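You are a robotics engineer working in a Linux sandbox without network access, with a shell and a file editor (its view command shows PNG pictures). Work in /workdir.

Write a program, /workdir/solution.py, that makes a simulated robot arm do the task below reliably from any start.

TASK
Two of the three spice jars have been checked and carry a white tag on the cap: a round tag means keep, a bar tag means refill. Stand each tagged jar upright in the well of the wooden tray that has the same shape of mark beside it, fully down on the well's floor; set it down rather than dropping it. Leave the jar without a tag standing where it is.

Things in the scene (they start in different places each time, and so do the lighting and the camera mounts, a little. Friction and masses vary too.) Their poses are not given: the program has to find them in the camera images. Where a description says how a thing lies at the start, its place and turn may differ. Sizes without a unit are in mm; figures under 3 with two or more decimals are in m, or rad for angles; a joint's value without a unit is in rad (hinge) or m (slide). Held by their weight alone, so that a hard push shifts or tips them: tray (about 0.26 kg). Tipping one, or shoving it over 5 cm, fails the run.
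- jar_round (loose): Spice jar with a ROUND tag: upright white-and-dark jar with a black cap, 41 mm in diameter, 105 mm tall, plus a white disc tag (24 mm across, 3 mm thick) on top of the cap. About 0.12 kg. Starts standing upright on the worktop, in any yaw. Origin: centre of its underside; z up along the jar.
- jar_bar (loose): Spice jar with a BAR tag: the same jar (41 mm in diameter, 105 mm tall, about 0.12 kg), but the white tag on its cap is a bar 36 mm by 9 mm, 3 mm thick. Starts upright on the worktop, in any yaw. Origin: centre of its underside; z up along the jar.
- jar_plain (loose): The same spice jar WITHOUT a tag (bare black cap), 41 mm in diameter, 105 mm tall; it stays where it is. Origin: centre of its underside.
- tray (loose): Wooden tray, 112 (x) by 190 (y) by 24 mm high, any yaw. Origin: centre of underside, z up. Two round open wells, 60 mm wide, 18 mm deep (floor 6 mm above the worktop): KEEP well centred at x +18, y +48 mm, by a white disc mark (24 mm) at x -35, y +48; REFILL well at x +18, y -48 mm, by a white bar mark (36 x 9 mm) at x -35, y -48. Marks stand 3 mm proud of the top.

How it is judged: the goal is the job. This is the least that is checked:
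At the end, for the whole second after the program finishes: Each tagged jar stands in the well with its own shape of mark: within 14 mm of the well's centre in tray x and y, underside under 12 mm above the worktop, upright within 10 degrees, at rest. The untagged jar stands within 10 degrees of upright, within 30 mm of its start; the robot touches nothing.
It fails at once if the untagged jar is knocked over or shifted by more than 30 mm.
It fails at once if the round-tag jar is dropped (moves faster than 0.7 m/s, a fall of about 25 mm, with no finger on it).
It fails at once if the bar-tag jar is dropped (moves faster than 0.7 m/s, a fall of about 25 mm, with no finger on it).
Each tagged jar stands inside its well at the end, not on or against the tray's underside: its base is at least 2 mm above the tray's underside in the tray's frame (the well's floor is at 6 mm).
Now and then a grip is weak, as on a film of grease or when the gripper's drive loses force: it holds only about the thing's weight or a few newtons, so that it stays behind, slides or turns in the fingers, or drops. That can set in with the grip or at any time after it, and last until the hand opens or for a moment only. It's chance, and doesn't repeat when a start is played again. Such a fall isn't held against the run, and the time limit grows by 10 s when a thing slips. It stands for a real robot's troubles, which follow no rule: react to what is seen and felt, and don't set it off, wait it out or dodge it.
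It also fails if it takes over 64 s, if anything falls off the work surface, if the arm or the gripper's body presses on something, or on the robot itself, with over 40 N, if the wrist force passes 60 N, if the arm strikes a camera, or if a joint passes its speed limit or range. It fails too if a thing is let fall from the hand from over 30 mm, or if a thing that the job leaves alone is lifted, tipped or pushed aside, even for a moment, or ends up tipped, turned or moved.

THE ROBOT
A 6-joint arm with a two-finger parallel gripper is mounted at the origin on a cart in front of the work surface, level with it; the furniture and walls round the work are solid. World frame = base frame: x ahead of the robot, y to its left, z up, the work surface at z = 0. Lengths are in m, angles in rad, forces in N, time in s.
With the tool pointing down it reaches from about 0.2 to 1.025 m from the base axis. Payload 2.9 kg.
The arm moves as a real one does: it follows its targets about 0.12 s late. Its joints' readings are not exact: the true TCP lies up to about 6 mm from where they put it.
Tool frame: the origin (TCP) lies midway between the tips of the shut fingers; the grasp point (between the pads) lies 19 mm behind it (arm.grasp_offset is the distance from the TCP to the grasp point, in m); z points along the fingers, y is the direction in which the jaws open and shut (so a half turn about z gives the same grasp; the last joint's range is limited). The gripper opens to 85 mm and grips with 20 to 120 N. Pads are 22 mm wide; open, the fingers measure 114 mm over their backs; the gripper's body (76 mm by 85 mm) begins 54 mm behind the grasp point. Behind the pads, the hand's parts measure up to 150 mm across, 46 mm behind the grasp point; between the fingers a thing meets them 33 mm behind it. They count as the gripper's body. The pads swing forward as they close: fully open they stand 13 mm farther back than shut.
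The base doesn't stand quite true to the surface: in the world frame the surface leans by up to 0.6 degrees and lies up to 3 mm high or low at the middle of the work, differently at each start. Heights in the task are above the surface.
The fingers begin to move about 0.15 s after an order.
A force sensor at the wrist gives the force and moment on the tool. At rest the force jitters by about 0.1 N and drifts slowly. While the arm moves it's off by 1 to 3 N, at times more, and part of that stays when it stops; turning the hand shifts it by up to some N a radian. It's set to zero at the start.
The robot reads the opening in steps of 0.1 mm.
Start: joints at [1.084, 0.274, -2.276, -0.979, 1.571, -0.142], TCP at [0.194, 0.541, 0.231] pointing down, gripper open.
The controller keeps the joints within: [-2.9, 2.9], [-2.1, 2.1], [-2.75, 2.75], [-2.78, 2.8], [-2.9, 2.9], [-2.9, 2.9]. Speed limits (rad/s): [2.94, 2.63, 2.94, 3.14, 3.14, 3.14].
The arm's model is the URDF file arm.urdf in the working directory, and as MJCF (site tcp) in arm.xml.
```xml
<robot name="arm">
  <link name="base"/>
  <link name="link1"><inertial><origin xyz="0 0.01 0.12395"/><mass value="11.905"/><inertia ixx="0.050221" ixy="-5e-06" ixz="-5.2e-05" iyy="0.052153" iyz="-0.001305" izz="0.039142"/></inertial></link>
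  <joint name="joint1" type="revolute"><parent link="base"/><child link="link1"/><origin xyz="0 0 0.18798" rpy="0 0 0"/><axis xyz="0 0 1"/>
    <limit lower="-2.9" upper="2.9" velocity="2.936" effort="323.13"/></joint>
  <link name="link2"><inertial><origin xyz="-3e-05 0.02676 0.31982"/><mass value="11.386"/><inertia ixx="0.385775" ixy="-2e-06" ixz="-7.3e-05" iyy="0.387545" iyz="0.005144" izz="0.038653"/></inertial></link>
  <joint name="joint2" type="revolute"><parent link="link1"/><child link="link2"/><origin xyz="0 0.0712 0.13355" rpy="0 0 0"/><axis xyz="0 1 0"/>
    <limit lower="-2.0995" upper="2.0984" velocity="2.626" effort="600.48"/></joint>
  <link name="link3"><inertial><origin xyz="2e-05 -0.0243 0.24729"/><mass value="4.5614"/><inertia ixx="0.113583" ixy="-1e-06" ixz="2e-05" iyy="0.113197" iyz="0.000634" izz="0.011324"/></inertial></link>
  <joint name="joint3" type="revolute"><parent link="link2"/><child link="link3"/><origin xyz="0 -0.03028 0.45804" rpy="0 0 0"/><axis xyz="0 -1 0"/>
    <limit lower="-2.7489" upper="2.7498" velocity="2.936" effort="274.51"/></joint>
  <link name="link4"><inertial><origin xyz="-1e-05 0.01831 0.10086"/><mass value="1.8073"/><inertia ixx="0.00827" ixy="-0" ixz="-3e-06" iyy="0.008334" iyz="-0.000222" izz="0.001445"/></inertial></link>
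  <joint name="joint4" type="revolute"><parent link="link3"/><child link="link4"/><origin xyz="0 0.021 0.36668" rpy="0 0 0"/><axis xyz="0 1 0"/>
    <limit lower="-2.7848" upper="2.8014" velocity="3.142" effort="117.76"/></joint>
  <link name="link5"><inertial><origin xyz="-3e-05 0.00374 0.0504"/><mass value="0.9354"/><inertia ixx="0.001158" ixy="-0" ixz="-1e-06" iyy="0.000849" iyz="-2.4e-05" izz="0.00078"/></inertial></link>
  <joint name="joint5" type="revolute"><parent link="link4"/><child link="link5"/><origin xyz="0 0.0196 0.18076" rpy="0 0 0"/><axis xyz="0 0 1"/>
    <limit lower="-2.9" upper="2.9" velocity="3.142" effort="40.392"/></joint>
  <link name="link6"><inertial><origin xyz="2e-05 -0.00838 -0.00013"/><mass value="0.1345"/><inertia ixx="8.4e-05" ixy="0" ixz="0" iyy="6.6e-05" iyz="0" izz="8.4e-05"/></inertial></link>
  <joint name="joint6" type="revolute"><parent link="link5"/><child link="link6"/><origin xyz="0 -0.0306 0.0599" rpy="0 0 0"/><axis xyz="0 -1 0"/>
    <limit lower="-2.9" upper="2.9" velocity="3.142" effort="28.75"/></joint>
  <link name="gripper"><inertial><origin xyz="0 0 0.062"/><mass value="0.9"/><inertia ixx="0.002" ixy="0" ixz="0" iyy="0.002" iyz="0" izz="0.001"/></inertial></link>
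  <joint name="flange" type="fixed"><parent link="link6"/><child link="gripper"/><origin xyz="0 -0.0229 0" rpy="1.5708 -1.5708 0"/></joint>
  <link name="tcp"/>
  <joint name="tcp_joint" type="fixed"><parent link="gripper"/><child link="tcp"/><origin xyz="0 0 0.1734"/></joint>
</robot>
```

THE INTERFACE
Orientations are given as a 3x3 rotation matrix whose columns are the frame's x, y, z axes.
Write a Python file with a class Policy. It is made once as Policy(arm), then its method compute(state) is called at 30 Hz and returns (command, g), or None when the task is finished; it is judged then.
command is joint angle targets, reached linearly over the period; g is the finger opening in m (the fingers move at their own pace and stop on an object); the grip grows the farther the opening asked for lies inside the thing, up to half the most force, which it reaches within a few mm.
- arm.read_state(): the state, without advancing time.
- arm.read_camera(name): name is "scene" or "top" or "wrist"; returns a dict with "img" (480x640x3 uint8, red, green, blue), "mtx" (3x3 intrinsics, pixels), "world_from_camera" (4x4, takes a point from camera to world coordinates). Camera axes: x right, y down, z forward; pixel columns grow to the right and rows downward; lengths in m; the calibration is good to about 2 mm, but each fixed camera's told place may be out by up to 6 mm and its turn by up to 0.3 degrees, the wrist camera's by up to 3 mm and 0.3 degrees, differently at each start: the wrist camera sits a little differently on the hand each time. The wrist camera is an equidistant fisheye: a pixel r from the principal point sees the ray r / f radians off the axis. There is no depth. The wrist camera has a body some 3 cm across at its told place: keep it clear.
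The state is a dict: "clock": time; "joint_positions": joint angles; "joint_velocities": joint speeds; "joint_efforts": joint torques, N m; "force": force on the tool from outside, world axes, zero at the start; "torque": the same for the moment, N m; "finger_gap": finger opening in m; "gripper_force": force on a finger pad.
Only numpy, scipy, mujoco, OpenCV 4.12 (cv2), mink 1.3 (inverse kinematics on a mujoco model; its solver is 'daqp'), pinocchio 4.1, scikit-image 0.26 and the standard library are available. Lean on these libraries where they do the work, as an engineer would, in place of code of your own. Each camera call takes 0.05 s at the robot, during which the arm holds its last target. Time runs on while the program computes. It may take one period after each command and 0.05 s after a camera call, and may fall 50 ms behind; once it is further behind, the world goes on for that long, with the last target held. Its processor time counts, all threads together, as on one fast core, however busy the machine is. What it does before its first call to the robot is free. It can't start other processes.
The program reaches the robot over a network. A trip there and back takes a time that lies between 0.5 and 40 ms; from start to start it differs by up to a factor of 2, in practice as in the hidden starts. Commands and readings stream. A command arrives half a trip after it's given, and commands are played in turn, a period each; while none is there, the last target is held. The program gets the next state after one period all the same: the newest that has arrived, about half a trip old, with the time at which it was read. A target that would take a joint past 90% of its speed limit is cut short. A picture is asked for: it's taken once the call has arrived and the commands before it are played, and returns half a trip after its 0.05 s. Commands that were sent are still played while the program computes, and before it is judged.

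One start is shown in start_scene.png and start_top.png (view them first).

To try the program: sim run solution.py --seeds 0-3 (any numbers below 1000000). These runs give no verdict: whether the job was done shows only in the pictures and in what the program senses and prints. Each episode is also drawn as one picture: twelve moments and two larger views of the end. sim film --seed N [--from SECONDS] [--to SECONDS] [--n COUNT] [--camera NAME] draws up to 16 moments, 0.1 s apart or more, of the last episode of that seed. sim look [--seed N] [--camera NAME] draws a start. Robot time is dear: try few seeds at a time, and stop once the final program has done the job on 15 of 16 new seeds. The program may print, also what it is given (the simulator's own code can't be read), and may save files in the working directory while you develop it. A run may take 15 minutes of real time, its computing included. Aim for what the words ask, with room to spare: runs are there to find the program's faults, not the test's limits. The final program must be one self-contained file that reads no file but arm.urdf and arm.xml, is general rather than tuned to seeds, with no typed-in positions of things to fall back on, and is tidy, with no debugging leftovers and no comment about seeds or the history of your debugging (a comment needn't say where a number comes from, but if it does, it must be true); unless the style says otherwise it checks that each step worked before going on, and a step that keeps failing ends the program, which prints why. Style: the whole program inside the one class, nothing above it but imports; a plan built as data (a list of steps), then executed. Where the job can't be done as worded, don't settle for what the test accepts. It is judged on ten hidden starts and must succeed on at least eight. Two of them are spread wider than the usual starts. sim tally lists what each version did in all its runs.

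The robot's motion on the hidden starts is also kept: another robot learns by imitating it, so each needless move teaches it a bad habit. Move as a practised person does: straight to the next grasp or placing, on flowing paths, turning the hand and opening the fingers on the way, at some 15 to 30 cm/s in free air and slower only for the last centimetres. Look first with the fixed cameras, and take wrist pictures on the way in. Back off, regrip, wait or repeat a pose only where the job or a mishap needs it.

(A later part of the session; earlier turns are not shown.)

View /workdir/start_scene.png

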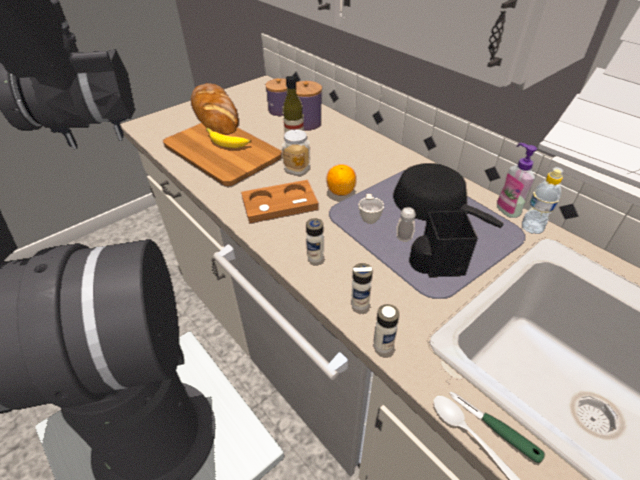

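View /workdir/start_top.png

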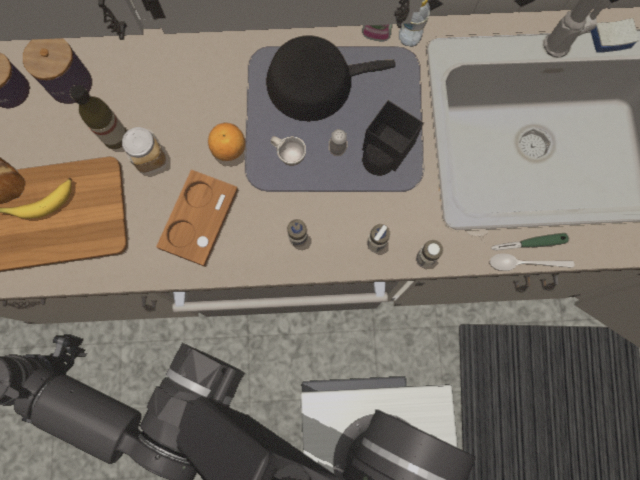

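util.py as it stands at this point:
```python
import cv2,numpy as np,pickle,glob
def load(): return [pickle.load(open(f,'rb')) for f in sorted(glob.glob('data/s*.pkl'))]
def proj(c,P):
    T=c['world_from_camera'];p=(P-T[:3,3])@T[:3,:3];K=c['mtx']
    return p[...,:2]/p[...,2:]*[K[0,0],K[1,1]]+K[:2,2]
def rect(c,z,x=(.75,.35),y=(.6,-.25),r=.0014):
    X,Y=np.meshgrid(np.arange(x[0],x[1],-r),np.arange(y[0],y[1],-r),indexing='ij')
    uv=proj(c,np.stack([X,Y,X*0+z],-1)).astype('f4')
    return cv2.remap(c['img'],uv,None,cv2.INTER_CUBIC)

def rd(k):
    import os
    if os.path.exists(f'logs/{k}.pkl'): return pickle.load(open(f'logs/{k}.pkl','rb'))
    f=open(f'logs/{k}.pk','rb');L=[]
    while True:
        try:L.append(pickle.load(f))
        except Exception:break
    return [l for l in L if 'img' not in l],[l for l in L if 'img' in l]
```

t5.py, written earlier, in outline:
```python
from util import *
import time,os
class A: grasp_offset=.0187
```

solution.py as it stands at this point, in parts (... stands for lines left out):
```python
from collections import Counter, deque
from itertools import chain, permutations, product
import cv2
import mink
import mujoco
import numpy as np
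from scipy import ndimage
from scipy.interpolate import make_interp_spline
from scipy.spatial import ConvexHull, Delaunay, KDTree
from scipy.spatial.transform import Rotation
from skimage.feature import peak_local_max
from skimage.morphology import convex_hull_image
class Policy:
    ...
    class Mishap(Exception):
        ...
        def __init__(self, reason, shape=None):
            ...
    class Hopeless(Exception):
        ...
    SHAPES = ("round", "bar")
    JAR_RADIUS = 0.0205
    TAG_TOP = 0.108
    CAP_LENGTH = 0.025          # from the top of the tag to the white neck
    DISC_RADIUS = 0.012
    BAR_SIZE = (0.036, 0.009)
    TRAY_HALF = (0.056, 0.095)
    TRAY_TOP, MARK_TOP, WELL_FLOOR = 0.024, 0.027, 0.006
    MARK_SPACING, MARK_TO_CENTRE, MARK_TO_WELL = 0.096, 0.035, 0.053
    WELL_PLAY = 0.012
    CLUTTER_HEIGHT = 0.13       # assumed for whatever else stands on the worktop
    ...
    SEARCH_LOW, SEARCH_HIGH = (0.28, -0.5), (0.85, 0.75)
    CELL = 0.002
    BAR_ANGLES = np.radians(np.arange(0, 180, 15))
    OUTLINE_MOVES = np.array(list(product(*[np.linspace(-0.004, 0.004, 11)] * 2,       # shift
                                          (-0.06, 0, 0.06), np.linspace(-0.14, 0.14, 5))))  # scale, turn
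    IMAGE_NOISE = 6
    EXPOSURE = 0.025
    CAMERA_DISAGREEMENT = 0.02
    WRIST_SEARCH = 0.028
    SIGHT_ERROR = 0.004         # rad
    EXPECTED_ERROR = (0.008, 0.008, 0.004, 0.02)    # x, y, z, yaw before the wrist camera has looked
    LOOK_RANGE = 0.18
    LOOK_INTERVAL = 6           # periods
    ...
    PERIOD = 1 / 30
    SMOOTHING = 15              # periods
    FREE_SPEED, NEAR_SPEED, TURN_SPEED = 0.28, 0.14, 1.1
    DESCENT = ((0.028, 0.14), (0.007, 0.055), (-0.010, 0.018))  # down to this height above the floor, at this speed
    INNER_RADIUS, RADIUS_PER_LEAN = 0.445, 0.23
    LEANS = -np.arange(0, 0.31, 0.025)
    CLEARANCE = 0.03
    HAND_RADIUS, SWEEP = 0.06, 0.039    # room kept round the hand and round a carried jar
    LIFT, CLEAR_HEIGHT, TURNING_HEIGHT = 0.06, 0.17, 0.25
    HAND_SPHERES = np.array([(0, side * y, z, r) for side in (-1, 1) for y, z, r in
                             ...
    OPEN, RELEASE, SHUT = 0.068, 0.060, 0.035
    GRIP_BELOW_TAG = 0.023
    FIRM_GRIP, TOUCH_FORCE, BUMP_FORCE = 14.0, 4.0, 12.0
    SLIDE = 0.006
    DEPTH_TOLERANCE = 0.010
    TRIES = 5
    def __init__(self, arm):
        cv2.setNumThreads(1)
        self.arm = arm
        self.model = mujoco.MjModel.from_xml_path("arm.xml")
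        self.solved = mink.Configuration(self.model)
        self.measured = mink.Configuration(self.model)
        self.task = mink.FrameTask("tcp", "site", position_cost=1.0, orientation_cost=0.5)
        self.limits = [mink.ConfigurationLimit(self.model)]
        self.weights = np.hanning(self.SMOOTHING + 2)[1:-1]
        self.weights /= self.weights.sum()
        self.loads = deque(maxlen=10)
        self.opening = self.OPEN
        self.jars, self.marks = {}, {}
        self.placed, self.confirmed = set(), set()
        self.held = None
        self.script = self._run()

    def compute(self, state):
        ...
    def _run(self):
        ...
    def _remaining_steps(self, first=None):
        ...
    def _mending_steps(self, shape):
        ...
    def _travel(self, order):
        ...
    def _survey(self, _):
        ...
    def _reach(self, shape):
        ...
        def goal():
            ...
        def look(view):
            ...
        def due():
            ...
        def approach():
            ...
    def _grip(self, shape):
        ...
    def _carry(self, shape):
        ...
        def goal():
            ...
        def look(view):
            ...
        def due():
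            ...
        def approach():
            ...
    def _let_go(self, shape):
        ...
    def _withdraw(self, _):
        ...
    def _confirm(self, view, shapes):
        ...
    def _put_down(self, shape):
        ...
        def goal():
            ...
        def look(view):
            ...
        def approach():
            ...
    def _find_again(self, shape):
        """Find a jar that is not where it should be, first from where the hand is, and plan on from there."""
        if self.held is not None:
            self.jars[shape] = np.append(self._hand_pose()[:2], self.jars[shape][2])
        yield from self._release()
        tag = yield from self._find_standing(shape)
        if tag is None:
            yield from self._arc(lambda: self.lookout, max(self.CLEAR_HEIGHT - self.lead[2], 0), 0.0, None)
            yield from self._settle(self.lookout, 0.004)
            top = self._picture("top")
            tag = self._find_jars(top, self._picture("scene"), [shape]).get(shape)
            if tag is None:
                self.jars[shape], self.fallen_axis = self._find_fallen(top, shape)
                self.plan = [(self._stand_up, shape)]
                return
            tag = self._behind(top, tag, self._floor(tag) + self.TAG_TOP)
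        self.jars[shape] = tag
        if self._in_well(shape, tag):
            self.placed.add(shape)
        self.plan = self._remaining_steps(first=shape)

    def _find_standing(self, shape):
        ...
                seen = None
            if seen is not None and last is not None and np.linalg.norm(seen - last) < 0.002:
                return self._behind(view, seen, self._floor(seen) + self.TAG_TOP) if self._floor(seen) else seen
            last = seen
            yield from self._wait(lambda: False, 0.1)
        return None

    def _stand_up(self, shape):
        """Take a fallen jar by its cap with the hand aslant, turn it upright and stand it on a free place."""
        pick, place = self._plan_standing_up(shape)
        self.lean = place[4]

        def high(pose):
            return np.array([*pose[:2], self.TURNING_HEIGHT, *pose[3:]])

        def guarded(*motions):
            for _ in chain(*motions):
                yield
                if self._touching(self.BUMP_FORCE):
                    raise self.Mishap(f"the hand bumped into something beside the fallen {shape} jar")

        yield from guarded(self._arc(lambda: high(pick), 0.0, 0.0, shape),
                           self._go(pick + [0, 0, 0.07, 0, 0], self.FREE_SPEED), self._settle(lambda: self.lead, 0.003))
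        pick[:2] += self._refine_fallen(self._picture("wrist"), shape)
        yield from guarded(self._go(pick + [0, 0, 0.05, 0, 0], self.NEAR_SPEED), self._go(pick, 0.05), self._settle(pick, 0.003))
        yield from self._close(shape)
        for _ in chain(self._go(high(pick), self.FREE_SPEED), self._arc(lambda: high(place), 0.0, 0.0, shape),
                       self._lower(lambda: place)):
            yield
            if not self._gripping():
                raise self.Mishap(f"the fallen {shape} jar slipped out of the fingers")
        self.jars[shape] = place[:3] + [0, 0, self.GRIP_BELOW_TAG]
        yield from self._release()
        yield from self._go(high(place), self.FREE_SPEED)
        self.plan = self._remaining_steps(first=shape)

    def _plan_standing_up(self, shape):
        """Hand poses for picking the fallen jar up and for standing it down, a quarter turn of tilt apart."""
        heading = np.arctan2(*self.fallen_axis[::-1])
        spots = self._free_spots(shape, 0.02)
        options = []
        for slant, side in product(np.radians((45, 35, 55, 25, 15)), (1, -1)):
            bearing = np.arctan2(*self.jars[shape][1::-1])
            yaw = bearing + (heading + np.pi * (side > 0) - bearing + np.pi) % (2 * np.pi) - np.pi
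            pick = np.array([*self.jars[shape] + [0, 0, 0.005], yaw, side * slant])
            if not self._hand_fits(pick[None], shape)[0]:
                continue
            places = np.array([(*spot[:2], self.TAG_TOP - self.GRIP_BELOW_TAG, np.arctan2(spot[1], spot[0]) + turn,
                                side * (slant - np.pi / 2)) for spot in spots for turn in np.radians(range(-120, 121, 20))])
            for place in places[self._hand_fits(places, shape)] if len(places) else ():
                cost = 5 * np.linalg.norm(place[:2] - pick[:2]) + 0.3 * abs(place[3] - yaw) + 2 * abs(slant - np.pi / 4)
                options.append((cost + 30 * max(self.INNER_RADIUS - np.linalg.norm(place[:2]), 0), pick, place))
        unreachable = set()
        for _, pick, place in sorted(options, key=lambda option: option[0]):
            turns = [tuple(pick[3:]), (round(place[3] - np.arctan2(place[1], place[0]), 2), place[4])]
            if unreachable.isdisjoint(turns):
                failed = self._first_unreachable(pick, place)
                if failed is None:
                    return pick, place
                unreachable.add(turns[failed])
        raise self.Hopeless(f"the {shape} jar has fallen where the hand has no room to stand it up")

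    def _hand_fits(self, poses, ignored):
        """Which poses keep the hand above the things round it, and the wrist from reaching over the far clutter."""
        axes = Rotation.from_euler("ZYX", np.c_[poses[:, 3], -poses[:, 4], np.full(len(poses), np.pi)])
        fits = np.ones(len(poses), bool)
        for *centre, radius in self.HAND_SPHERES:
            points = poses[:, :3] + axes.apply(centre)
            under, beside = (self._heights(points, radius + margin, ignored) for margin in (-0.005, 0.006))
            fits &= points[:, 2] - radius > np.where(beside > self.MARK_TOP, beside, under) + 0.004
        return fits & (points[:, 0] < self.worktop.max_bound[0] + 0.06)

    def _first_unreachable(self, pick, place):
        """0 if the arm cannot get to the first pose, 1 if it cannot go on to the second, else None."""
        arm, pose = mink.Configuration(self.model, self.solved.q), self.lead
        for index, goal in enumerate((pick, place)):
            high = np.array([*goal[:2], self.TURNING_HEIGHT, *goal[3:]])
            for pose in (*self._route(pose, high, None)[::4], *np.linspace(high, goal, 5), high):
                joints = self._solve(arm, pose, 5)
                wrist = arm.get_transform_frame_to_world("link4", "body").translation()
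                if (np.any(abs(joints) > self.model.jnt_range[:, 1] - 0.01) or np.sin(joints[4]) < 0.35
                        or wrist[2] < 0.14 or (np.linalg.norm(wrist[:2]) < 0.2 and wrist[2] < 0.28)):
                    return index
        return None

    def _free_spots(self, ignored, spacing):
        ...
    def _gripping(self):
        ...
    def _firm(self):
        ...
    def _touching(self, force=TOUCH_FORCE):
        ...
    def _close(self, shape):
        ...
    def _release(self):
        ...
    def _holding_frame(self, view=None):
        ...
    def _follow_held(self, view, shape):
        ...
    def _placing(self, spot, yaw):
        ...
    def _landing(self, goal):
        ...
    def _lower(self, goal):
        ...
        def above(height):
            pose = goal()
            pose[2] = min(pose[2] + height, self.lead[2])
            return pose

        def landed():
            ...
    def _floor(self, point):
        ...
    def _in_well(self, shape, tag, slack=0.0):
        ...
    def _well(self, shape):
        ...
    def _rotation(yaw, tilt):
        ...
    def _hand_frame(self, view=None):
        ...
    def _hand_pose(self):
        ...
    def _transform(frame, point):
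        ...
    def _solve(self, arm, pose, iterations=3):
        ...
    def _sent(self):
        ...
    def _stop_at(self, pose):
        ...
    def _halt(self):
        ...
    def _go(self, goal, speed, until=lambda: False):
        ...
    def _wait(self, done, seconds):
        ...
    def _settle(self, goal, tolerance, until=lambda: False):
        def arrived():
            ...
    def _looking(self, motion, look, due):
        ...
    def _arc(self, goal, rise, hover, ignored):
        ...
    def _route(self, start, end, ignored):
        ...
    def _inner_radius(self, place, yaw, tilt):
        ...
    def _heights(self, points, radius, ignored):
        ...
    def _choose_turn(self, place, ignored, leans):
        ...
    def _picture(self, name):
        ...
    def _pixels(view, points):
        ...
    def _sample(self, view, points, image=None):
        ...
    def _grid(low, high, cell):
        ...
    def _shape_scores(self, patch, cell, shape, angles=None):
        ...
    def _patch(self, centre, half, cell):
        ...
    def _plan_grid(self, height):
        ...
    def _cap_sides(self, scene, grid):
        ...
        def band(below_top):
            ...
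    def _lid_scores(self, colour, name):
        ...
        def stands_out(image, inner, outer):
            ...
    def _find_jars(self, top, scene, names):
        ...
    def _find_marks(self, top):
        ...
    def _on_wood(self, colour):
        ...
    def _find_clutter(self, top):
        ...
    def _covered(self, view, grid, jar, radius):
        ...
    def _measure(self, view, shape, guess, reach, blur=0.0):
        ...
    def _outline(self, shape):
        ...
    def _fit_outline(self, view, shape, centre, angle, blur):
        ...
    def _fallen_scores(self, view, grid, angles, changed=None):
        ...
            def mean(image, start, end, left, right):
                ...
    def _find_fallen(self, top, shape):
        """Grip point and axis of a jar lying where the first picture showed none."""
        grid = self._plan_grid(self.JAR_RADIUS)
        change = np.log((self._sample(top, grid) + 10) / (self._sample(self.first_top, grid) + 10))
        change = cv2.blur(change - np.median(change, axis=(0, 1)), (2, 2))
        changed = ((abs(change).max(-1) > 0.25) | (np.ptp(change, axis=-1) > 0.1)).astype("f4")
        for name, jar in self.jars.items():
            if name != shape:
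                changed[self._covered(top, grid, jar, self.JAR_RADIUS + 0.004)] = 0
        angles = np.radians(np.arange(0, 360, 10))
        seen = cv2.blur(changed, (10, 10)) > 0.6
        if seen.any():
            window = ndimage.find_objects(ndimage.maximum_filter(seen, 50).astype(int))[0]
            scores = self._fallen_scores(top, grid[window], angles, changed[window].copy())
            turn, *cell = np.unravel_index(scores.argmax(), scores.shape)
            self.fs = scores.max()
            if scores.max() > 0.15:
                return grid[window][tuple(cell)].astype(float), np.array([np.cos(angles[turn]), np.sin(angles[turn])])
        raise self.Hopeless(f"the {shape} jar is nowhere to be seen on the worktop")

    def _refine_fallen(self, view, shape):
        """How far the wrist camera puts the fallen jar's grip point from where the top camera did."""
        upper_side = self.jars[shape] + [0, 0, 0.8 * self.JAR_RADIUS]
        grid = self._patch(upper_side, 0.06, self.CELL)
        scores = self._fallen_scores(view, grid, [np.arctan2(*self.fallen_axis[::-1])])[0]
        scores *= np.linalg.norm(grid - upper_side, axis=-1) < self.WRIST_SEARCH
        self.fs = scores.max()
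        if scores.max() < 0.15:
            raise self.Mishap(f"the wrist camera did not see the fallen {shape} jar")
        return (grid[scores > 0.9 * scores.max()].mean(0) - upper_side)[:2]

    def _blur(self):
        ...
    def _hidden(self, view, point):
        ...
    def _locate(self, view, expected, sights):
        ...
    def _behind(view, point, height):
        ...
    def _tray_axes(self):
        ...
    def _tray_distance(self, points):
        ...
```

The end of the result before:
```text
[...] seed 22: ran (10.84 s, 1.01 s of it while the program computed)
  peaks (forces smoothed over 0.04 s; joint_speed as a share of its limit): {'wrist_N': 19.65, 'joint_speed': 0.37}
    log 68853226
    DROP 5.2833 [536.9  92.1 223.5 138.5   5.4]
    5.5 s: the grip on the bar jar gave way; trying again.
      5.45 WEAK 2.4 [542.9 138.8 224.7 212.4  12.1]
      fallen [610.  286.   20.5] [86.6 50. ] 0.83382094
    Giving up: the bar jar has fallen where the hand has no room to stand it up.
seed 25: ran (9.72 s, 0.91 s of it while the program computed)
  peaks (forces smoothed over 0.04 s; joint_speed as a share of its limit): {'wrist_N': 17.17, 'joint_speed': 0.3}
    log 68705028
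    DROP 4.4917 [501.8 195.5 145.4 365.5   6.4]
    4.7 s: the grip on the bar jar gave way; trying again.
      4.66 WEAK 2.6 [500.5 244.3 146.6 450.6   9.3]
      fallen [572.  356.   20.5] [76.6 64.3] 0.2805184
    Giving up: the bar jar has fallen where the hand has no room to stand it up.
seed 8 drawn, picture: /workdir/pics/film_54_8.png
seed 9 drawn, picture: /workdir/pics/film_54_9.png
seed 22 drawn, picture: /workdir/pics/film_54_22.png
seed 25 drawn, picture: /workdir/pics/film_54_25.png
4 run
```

```bash
cd /workdir; sim film --seed 9 --from 11 --to 28.5 --n 16; python - <<'E'
from util import *
R=[]
for k in (69281647,69149617,68853226,68705028):
    log,V=rd(k);v=[v for v in V if v['name']=='top'][-1];R.append(cv2.resize(v['img'][80:330,100:480],(640,420),interpolation=cv2.INTER_CUBIC))
log,V=rd(69149617);R+=[V[-1]['img'][:420],V[-2]['img'][:420]]
cv2.imwrite('pics/c.png',np.vstack([np.hstack(R[:3]),np.hstack(R[3:])])[...,::-1])
np.set_printoptions(precision=2,suppress=True,linewidth=200)
for l in log[::12]:
    if l['clock']>9:print('%.1f'%l['clock'],l['hand']*[1000,1000,1000,1,1],l['sent']*[1000,1000,1000,1,1],l['joint_positions'],l['force'],round(l['gripper_force']))
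E
```

View /workdir/pics/c.png

```text
picture: /workdir/pics/part_2_9.png
11.0 [194.29 540.67 249.39   1.23  -0.  ] [198.69 535.36 249.53   1.18   0.01] [ 1.08  0.27 -2.28 -0.98  1.57 -0.14] [-0.19 -0.2  -0.16] 0
11.4 [220.87 509.36 245.71   0.97   0.06] [240.07 485.04 249.6    0.8    0.11] [ 1.01  0.27 -2.38 -1.14  1.57  0.05] [ 0.24 -0.41 -0.55] 0
11.8 [268.03 453.95 252.08   0.54   0.18] [285.95 429.24 249.69   0.37   0.21] [ 0.91  0.28 -2.51 -1.39  1.51  0.36] [-0.43  0.39  0.06] 0
12.2 [314.24 398.   250.89   0.12   0.28] [331.83 373.45 249.77  -0.05   0.32] [ 0.81  0.32 -2.6  -1.56  1.39  0.68] [-1.34 -1.81 -0.98] 0
12.6 [360.   341.88 250.38  -0.31   0.38] [377.71 317.65 249.85  -0.48   0.42] [ 0.73  0.33 -2.61 -1.58  1.24  1.01] [-0.4   0.7  -0.85] 0
13.0 [403.11 283.99 243.1   -0.73   0.49] [423.59 261.85 249.94  -0.9    0.53] [ 0.64  0.3  -2.56 -1.38  1.09  1.35] [-0.88 -0.02  0.49] 0
13.4 [448.88 233.14 243.07  -1.13   0.59] [457.18 220.99 220.79  -1.21   0.61] [ 0.54  0.26 -2.43 -1.05  0.99  1.7 ] [-2.09 -0.33  0.22] 0
13.8 [459.94 224.38 157.1   -1.22   0.61] [458.   220.   117.53  -1.22   0.61] [ 0.52  0.53 -2.45 -1.3   0.97  1.77] [-0.92 -0.02 -0.52] 0
14.3 [457.46 221.81  93.93  -1.21   0.61] [457.57 219.79  94.65  -1.22   0.61] [ 0.52  0.74 -2.46 -1.5   0.97  1.77] [-1.43  0.04 -0.32] 0
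14.7 [452.39 217.36  82.73  -1.23   0.61] [448.18 215.09  69.04  -1.22   0.61] [ 0.52  0.79 -2.47 -1.58  0.97  1.78] [-1.64 -0.08  0.28] 0
15.1 [445.48 213.4   55.86  -1.22   0.61] [448.   215.    48.83  -1.22   0.61] [ 0.52  0.88 -2.48 -1.66  0.97  1.78] [-1.35  0.96 -0.36] 0
15.5 [447.78 214.7   35.97  -1.22   0.61] [448.   215.    29.54  -1.22   0.61] [ 0.52  0.95 -2.46 -1.71  0.97  1.78] [-1.64 -0.46 -0.84] 0
15.9 [447.96 214.57  25.3   -1.22   0.61] [448.   215.    25.5   -1.22   0.61] [ 0.52  0.98 -2.45 -1.74  0.97  1.78] [-0.96 -0.07  0.02] 0
16.3 [448.53 214.76  30.24  -1.22   0.61] [448.   215.    63.75  -1.22   0.61] [ 0.52  0.96 -2.45 -1.72  0.97  1.78] [-0.56 -0.19 -2.56] 61
16.7 [450.09 215.63 131.03  -1.22   0.61] [448.   215.   175.17  -1.22   0.61] [ 0.52  0.61 -2.49 -1.41  0.97  1.78] [-0.56 -0.17 -0.45] 61
17.1 [449.09 216.97 236.12  -1.23   0.57] [450.47 217.76 249.16  -1.23   0.46] [ 0.51  0.26 -2.44 -1.02  1.    1.77] [-2.48  0.   -0.97] 61
17.5 [457.06 223.93 249.34  -1.24   0.19] [457.67 225.79 250.    -1.24   0.03] [ 0.37  0.18 -2.43 -1.03  1.38  1.62] [-1.66  0.35  0.17] 61
17.9 [463.49 231.17 249.53  -1.25  -0.24] [464.93 233.88 250.    -1.25  -0.41] [ 0.21  0.17 -2.43 -1.    1.81  1.46] [-0.9  -0.28 -1.92] 61
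18.3 [468.23 238.95 251.48  -1.26  -0.68] [472.06 241.83 248.99  -1.27  -0.84] [ 0.06  0.19 -2.4  -0.82  2.23  1.26] [-1.56 -0.65  0.03] 61
18.7 [474.8  243.56 234.4   -1.27  -0.95] [474.   244.   223.58  -1.27  -0.96] [ 0.    0.26 -2.35 -0.65  2.46  1.09] [-2.38 -0.96 -2.13] 61
19.1 [474.32 244.22 219.55  -1.27  -0.96] [474.   244.   216.01  -1.27  -0.96] [-0.    0.3  -2.37 -0.7   2.47  1.07] [-0.94 -0.76 -0.86] 61
19.5 [474.06 243.98 211.46  -1.27  -0.96] [474.   244.   208.81  -1.27  -0.96] [-0.    0.32 -2.37 -0.73  2.47  1.07] [-1.02  0.09 -1.22] 61
19.9 [474.   243.98 204.21  -1.27  -0.96] [474.   244.   201.61  -1.27  -0.96] [-0.    0.34 -2.38 -0.75  2.47  1.07] [-1.14  0.28 -1.1 ] 61
20.3 [474.   243.99 197.    -1.27  -0.96] [474.   244.   194.41  -1.27  -0.96] [-0.    0.36 -2.39 -0.78  2.47  1.07] [-1.13 -0.35 -1.59] 61
20.7 [473.98 244.02 189.8   -1.27  -0.96] [474.   244.   187.21  -1.27  -0.96] [-0.    0.39 -2.39 -0.81  2.47  1.07] [-0.85 -0.31 -0.97] 61
21.1 [473.98 243.99 182.58  -1.27  -0.96] [474.   244.   180.01  -1.27  -0.96] [-0.    0.41 -2.4  -0.83  2.47  1.07] [-1.18 -0.48 -1.11] 61
21.5 [473.99 244.   175.39  -1.27  -0.96] [474.   244.   172.81  -1.27  -0.96] [-0.    0.43 -2.4  -0.86  2.47  1.07] [-1.46 -0.2  -1.1 ] 61
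21.9 [474.03 244.01 168.21  -1.27  -0.96] [474.   244.   165.61  -1.27  -0.96] [-0.    0.45 -2.41 -0.89  2.47  1.07] [-1.27 -0.16 -1.16] 61
22.3 [474.01 244.   161.01  -1.27  -0.96] [474.   244.   158.41  -1.27  -0.96] [-0.    0.47 -2.41 -0.91  2.47  1.07] [-1.5   0.09 -1.45] 61
22.7 [474.   244.02 153.81  -1.27  -0.96] [474.   244.   151.21  -1.27  -0.96] [-0.    0.5  -2.41 -0.94  2.47  1.07] [-1.31 -0.43 -1.4 ] 61
23.1 [474.02 244.01 146.6   -1.27  -0.96] [474.   244.   144.    -1.27  -0.96] [-0.    0.52 -2.41 -0.96  2.47  1.07] [-1.46 -0.75 -0.93] 61
23.5 [473.98 243.99 139.4   -1.27  -0.96] [474.   244.   136.8   -1.27  -0.96] [-0.    0.54 -2.42 -0.99  2.47  1.07] [-1.39 -0.03 -1.3 ] 61
23.9 [474.04 243.99 132.2   -1.27  -0.96] [474.   244.   129.6   -1.27  -0.96] [-0.    0.57 -2.42 -1.01  2.47  1.07] [-1.03 -0.6  -1.59] 61
24.3 [474.02 243.97 124.99  -1.27  -0.96] [474.   244.   122.4   -1.27  -0.96] [-0.    0.59 -2.42 -1.04  2.47  1.07] [-1.14 -0.19 -1.46] 61
24.7 [474.01 243.97 117.8   -1.27  -0.96] [474.   244.   115.2   -1.27  -0.96] [-0.    0.61 -2.42 -1.06  2.47  1.07] [-1.16 -0.54 -1.14] 61
25.1 [474.   243.99 110.6   -1.27  -0.96] [474.   244.   108.    -1.27  -0.96] [-0.    0.64 -2.42 -1.09  2.47  1.07] [-1.41 -0.23 -1.45] 61
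25.5 [473.94 244.   103.38  -1.27  -0.96] [474.   244.   100.8   -1.27  -0.96] [-0.    0.66 -2.42 -1.11  2.47  1.07] [-1.13 -0.33 -0.71] 61
25.9 [473.63 244.    96.08  -1.27  -0.96] [474.   244.    93.6   -1.27  -0.96] [-0.    0.69 -2.42 -1.13  2.47  1.07] [-1.65 -0.37 -1.39] 61
26.3 [473.08 244.02  88.71  -1.27  -0.96] [474.   244.    86.4   -1.27  -0.96] [-0.    0.71 -2.42 -1.16  2.47  1.07] [-0.93 -0.08 -1.41] 61
26.7 [473.69 244.88  84.8   -1.27  -0.97] [472.86 244.26  84.82  -1.27  -0.96] [-0.    0.73 -2.42 -1.18  2.48  1.07] [-1.92 -0.38  3.81] 12
27.1 [471.32 244.84  93.56  -1.29  -0.97] [473.18 244.18 130.96  -1.27  -0.96] [-0.    0.69 -2.42 -1.13  2.48  1.07] [-0.23 -1.04 -1.59] 0
27.5 [469.9  244.43 195.18  -1.28  -0.97] [473.93 244.02 230.29  -1.26  -0.92] [-0.    0.36 -2.39 -0.78  2.47  1.07] [-0.95 -1.39  0.02] 0
28.0 [477.41 241.   176.76  -1.2   -0.59] [474.   244.   136.82  -1.17  -0.42] [ 0.1   0.42 -2.44 -1.12  2.14  1.25] [-2.07 -0.9   0.22] 0
28.5 [472.27 241.38  51.77  -1.1   -0.06] [474.   244.     8.35  -1.1   -0.  ] [ 0.29  0.85 -2.46 -1.72  1.63  1.4 ] [-0.71 -0.19  0.65] 0
```

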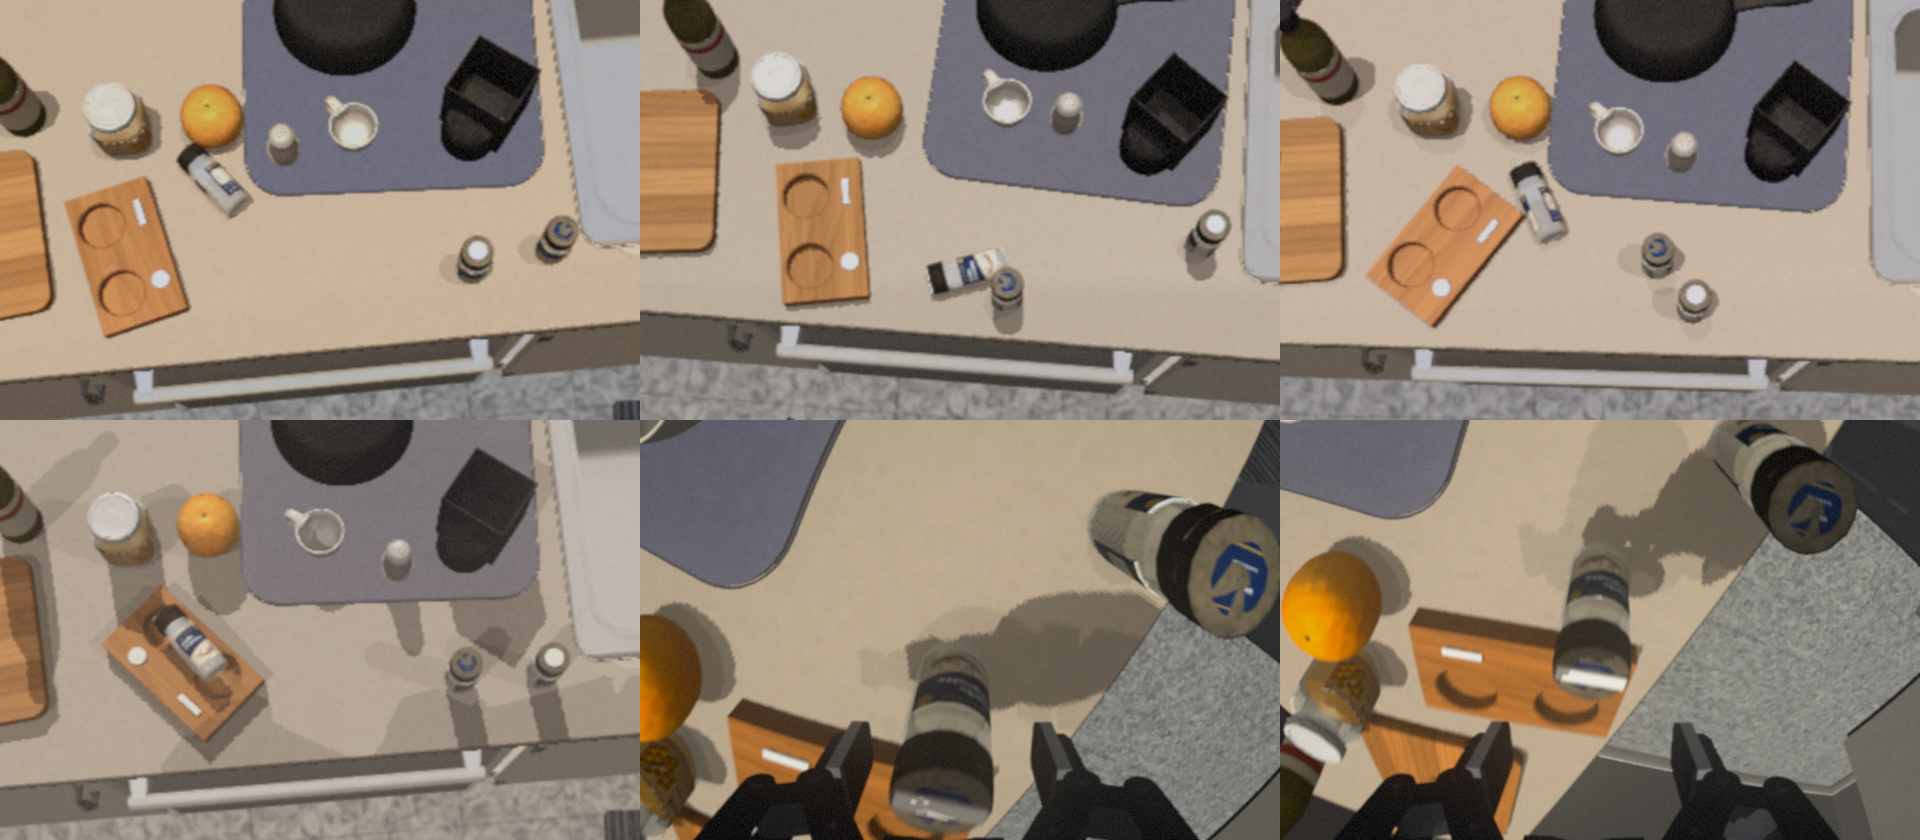

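```bash
cd /workdir; python - <<'E'
s=open('solution.py').read()
def rep(a,b):
    global s
    assert s.count(a)>=1,a
    s=s.replace(a,b)
def between(a,b,new):
    global s
    i=s.index(a);j=s.index(b,i);s=s[:i]+new+s[j:]
rep("            pose = goal()\n            pose[2] = min","            pose = goal().copy()\n            pose[2] = min")
rep('''                self.plan = [(self._stand_up, shape)]
''','''                room = self._plan_standing_up(shape, self.jars[shape], self.fallen_axis) is not None
                self.plan = [(self._stand_up, shape)] if room else [(self._lay_clear, shape), (self._stand_up, shape)]
''')
between("    def _stand_up","    def _hand_fits",'''    def _lay_clear(self, shape):
        """Lift a fallen jar straight out of a cramped place and lay it where there is room to stand it up."""
        pick, place, point, axis = self._plan_laying_clear(shape)
        yield from self._move_fallen(shape, pick, place)
        self.jars[shape], self.fallen_axis = point, axis

    def _stand_up(self, shape):
        """Take a fallen jar by its cap with the hand aslant, turn it upright and stand it on a free place."""
        poses = self._plan_standing_up(shape, self.jars[shape], self.fallen_axis)
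        if poses is None:
            raise self.Mishap(f"the hand has no way to stand the {shape} jar up")
        yield from self._move_fallen(shape, *poses)
        self.jars[shape] = poses[1][:3] + [0, 0, self.GRIP_BELOW_TAG]
        yield from self._go(self._high(self.lead), self.FREE_SPEED)
        self.plan = self._remaining_steps(first=shape)

    def _move_fallen(self, shape, pick, place):
        """Grip the fallen jar with the hand in one pose and let go of it in another."""
        def guarded(*motions):
            for _ in chain(*motions):
                yield
                if self._touching(self.BUMP_FORCE):
                    raise self.Mishap(f"the hand bumped into something beside the fallen {shape} jar")

        hover = pick + [0, 0, 0.07, 0, 0]
        yield from guarded(self._arc(lambda: self._high(pick), self.TURNING_HEIGHT - self.lead[2], 0.0, shape),
                           self._go(hover, self.FREE_SPEED), self._settle(hover, 0.003))
        pick = pick + [*self._refine_fallen(self._picture("wrist"), shape), 0, 0, 0]
        yield from guarded(self._go(pick + [0, 0, 0.05, 0, 0], self.NEAR_SPEED), self._go(pick, 0.05), self._settle(pick, 0.003))
        yield from self._close(shape)
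        for _ in chain(self._go(self._high(pick), self.FREE_SPEED), self._arc(lambda: self._high(place), 0.0, 0.0, shape),
                       self._go(place + [0, 0, 0.06, 0, 0], self.FREE_SPEED), self._lower(lambda: place)):
            yield
            if not self._gripping():
                raise self.Mishap(f"the fallen {shape} jar slipped out of the fingers")
        yield from self._release()

    def _high(self, pose):
        return np.array([*pose[:2], self.TURNING_HEIGHT, *pose[3:]])

    @staticmethod
    def _yaw_along(axis, place):
        """Heading of an axis, within half a turn of a place's bearing."""
        bearing = np.arctan2(place[1], place[0])
        return bearing + (np.arctan2(axis[1], axis[0]) - bearing + np.pi) % (2 * np.pi) - np.pi

    def _plan_laying_clear(self, shape):
        """Hand poses for picking the fallen jar up and laying it down, and the jar's grip point and axis then."""
        targets = []
        for spot, side in product(self._free_spots(shape, 0.02), (1, -1)):
            axis = side * np.array([-spot[1], spot[0], 0]) / np.linalg.norm(spot)
            point = spot + 0.03 * axis + [0, 0, self.JAR_RADIUS]
            if not self._heights(np.linspace(point + 0.02 * axis, point - 0.085 * axis, 8), 0.03, shape).any():
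                inward = max(self.INNER_RADIUS + 0.04 - np.linalg.norm(spot), 0)
                targets.append((np.linalg.norm(point - self.jars[shape]) + 5 * inward, point, axis))
        for _, point, axis in sorted(targets, key=lambda target: target[0])[:40]:
            options = []
            for along, side, tilt in product((0.03, 0.04, 0.02, 0.05, 0.01, 0.06, 0.0), (1, -1), (0.0, -0.2, 0.2)):
                poses = np.array([[*cap - along * direction + [0, 0, 0.005], self._yaw_along(side * direction, cap), tilt]
                                  for cap, direction in ((self.jars[shape], self.fallen_axis), (point, axis))])
                options.append((abs(poses[1, 3] - poses[0, 3]) / 10 + abs(tilt) + 10 * abs(along - 0.03), poses))
            options = np.array([poses for _, poses in sorted(options, key=lambda option: option[0])])
            fitting = options[self._hand_fits(options[:, 0], shape) & self._hand_fits(options[:, 1], shape)]
            if len(fitting) and self._plan_standing_up(shape, point, axis) is not None:
                for pick, place in fitting[:8]:
                    if self._first_unreachable(pick, place) is None:
                        return pick, place, point, axis
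        raise self.Hopeless(f"the {shape} jar has fallen where the hand cannot get at it safely")

    def _plan_standing_up(self, shape, point, axis):
        """Hand poses, a quarter turn of tilt apart, for picking up a lying jar and standing it down; or None."""
        spots = self._free_spots(shape, 0.02)
        options = []
        for slant, side in product(np.radians((45, 35, 55, 25)), (1, -1)):
            pick = np.array([*point + [0, 0, 0.005], self._yaw_along(-side * axis, point), side * slant])
            if not len(spots) or not self._hand_fits(pick[None], shape)[0]:
                continue
            places = np.array([(*spot[:2], self.TAG_TOP - self.GRIP_BELOW_TAG, np.arctan2(spot[1], spot[0]) + turn,
                                side * (slant - np.pi / 2)) for spot in spots for turn in np.radians(range(-120, 121, 20))])
            for place in places[self._hand_fits(places, shape)]:
                cost = 5 * np.linalg.norm(place[:2] - pick[:2]) + 0.3 * abs(place[3] - pick[3]) + 2 * abs(slant - np.pi / 4)
                options.append((cost + 30 * max(self.INNER_RADIUS - np.linalg.norm(place[:2]), 0), pick, place))
        unreachable = set()
        for _, pick, place in sorted(options, key=lambda option: option[0]):
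            turns = [tuple(pick[3:]), (round(place[3] - np.arctan2(place[1], place[0]), 2), place[4])]
            if unreachable.isdisjoint(turns):
                failed = self._first_unreachable(pick, place)
                if failed is None:
                    return pick, place
                unreachable.add(turns[failed])
        return None

''')
rep("        return fits & (points[:, 0] < self.worktop.max_bound[0] + 0.06)","        return fits & (points[:, 0] < np.maximum(self.worktop.max_bound[0] + 0.06, poses[:, 0] + 0.02))")
rep("            high = np.array([*goal[:2], self.TURNING_HEIGHT, *goal[3:]])\n","            high = self._high(goal)\n")
rep("arm, pose = mink.Configuration(self.model, self.solved.q), self.lead","arm, pose = mink.Configuration(self.model, self.solved.q), self._high(self.lead)")
rep('''                return grid[window][tuple(cell)].astype(float), np.array([np.cos(angles[turn]), np.sin(angles[turn])])
''','''                point, axis = grid[window][tuple(cell)].astype(float), np.array([np.cos(angles[turn]), np.sin(angles[turn]), 0])
                floor = self.TRAY_TOP * (self._tray_distance(point - 0.03 * axis) == 0)
                return self._behind(top, point, floor + self.JAR_RADIUS), axis
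''')
rep("np.arctan2(*self.fallen_axis[::-1])","self._yaw_along(self.fallen_axis, upper_side)")
rep("        self.held = None\n        self.script","        self.held, self.lean = None, 0.0\n        self.script")
open('solution.py','w').write(s)
s=open('dbg.py').read()
between("    def _plan_standing_up","    def _refine","""    def _move_fallen(s,sh,a,b):
        print('  %.1f fallen'%s.state['clock'],s.jars[sh]*1000,s.fallen_axis*100,a*1000,b*1000); yield from super()._move_fallen(sh,a,b)
""")
open('dbg.py','w').write(s)
E
cat > t6.py <<'E'
from t5 import *
for k,sh in (('796933158','round'),('794195638','bar'),('791798901','bar'),(69281647,'bar'),(68853226,'bar'),(68705028,'bar')):
    log,V=rd(k);p=mk(V,log[0]['joint_positions']);top=[v for v in V if v['name']=='top'][-1]
    p.jars[sh],p.fallen_axis=p._find_fallen(top,sh);t=time.time()
    r=p._plan_standing_up(sh,p.jars[sh],p.fallen_axis)
    try: print(k,p.jars[sh],'direct' if r else 'shift',r or p._plan_laying_clear(sh),'%.1f'%(time.time()-t))
    except p.Hopeless as e:print(k,e,time.time()-t)
E
python t6.py
```

```text
796933158 the round jar has fallen where the hand cannot get at it safely 0.49390530586242676
794195638 [0.594 0.346 0.02 ] direct (array([ 0.594,  0.346,  0.025,  1.396, -0.611]), array([0.548, 0.314, 0.085, 1.568, 0.96 ])) 0.1
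791798901 [0.49  0.212 0.02 ] direct (array([ 0.49 ,  0.212,  0.025, -1.571,  0.785]), array([ 0.494,  0.224,  0.085, -1.32 , -0.785])) 0.2
69281647 [0.652 0.328 0.02 ] shift (array([0.629, 0.309, 0.025, 0.698, 0.2  ]), array([ 0.528,  0.274,  0.026, -1.092,  0.2  ]), array([0.542, 0.247, 0.021]), array([ 0.461, -0.888, -0.   ])) 0.1
68853226 [0.61  0.286 0.02 ] shift (array([0.558, 0.256, 0.025, 0.524, 0.2  ]), array([0.551, 0.186, 0.026, 1.948, 0.2  ]), array([0.529, 0.242, 0.021]), array([-0.368,  0.93 ,  0.   ])) 0.2
68705028 [0.565 0.352 0.044] shift (array([ 0.542,  0.333,  0.049, -2.443,  0.   ]), array([ 0.502,  0.156,  0.026, -1.27 ,  0.   ]), array([0.493, 0.185, 0.021]), array([-0.297,  0.955,  0.   ])) 0.1
```

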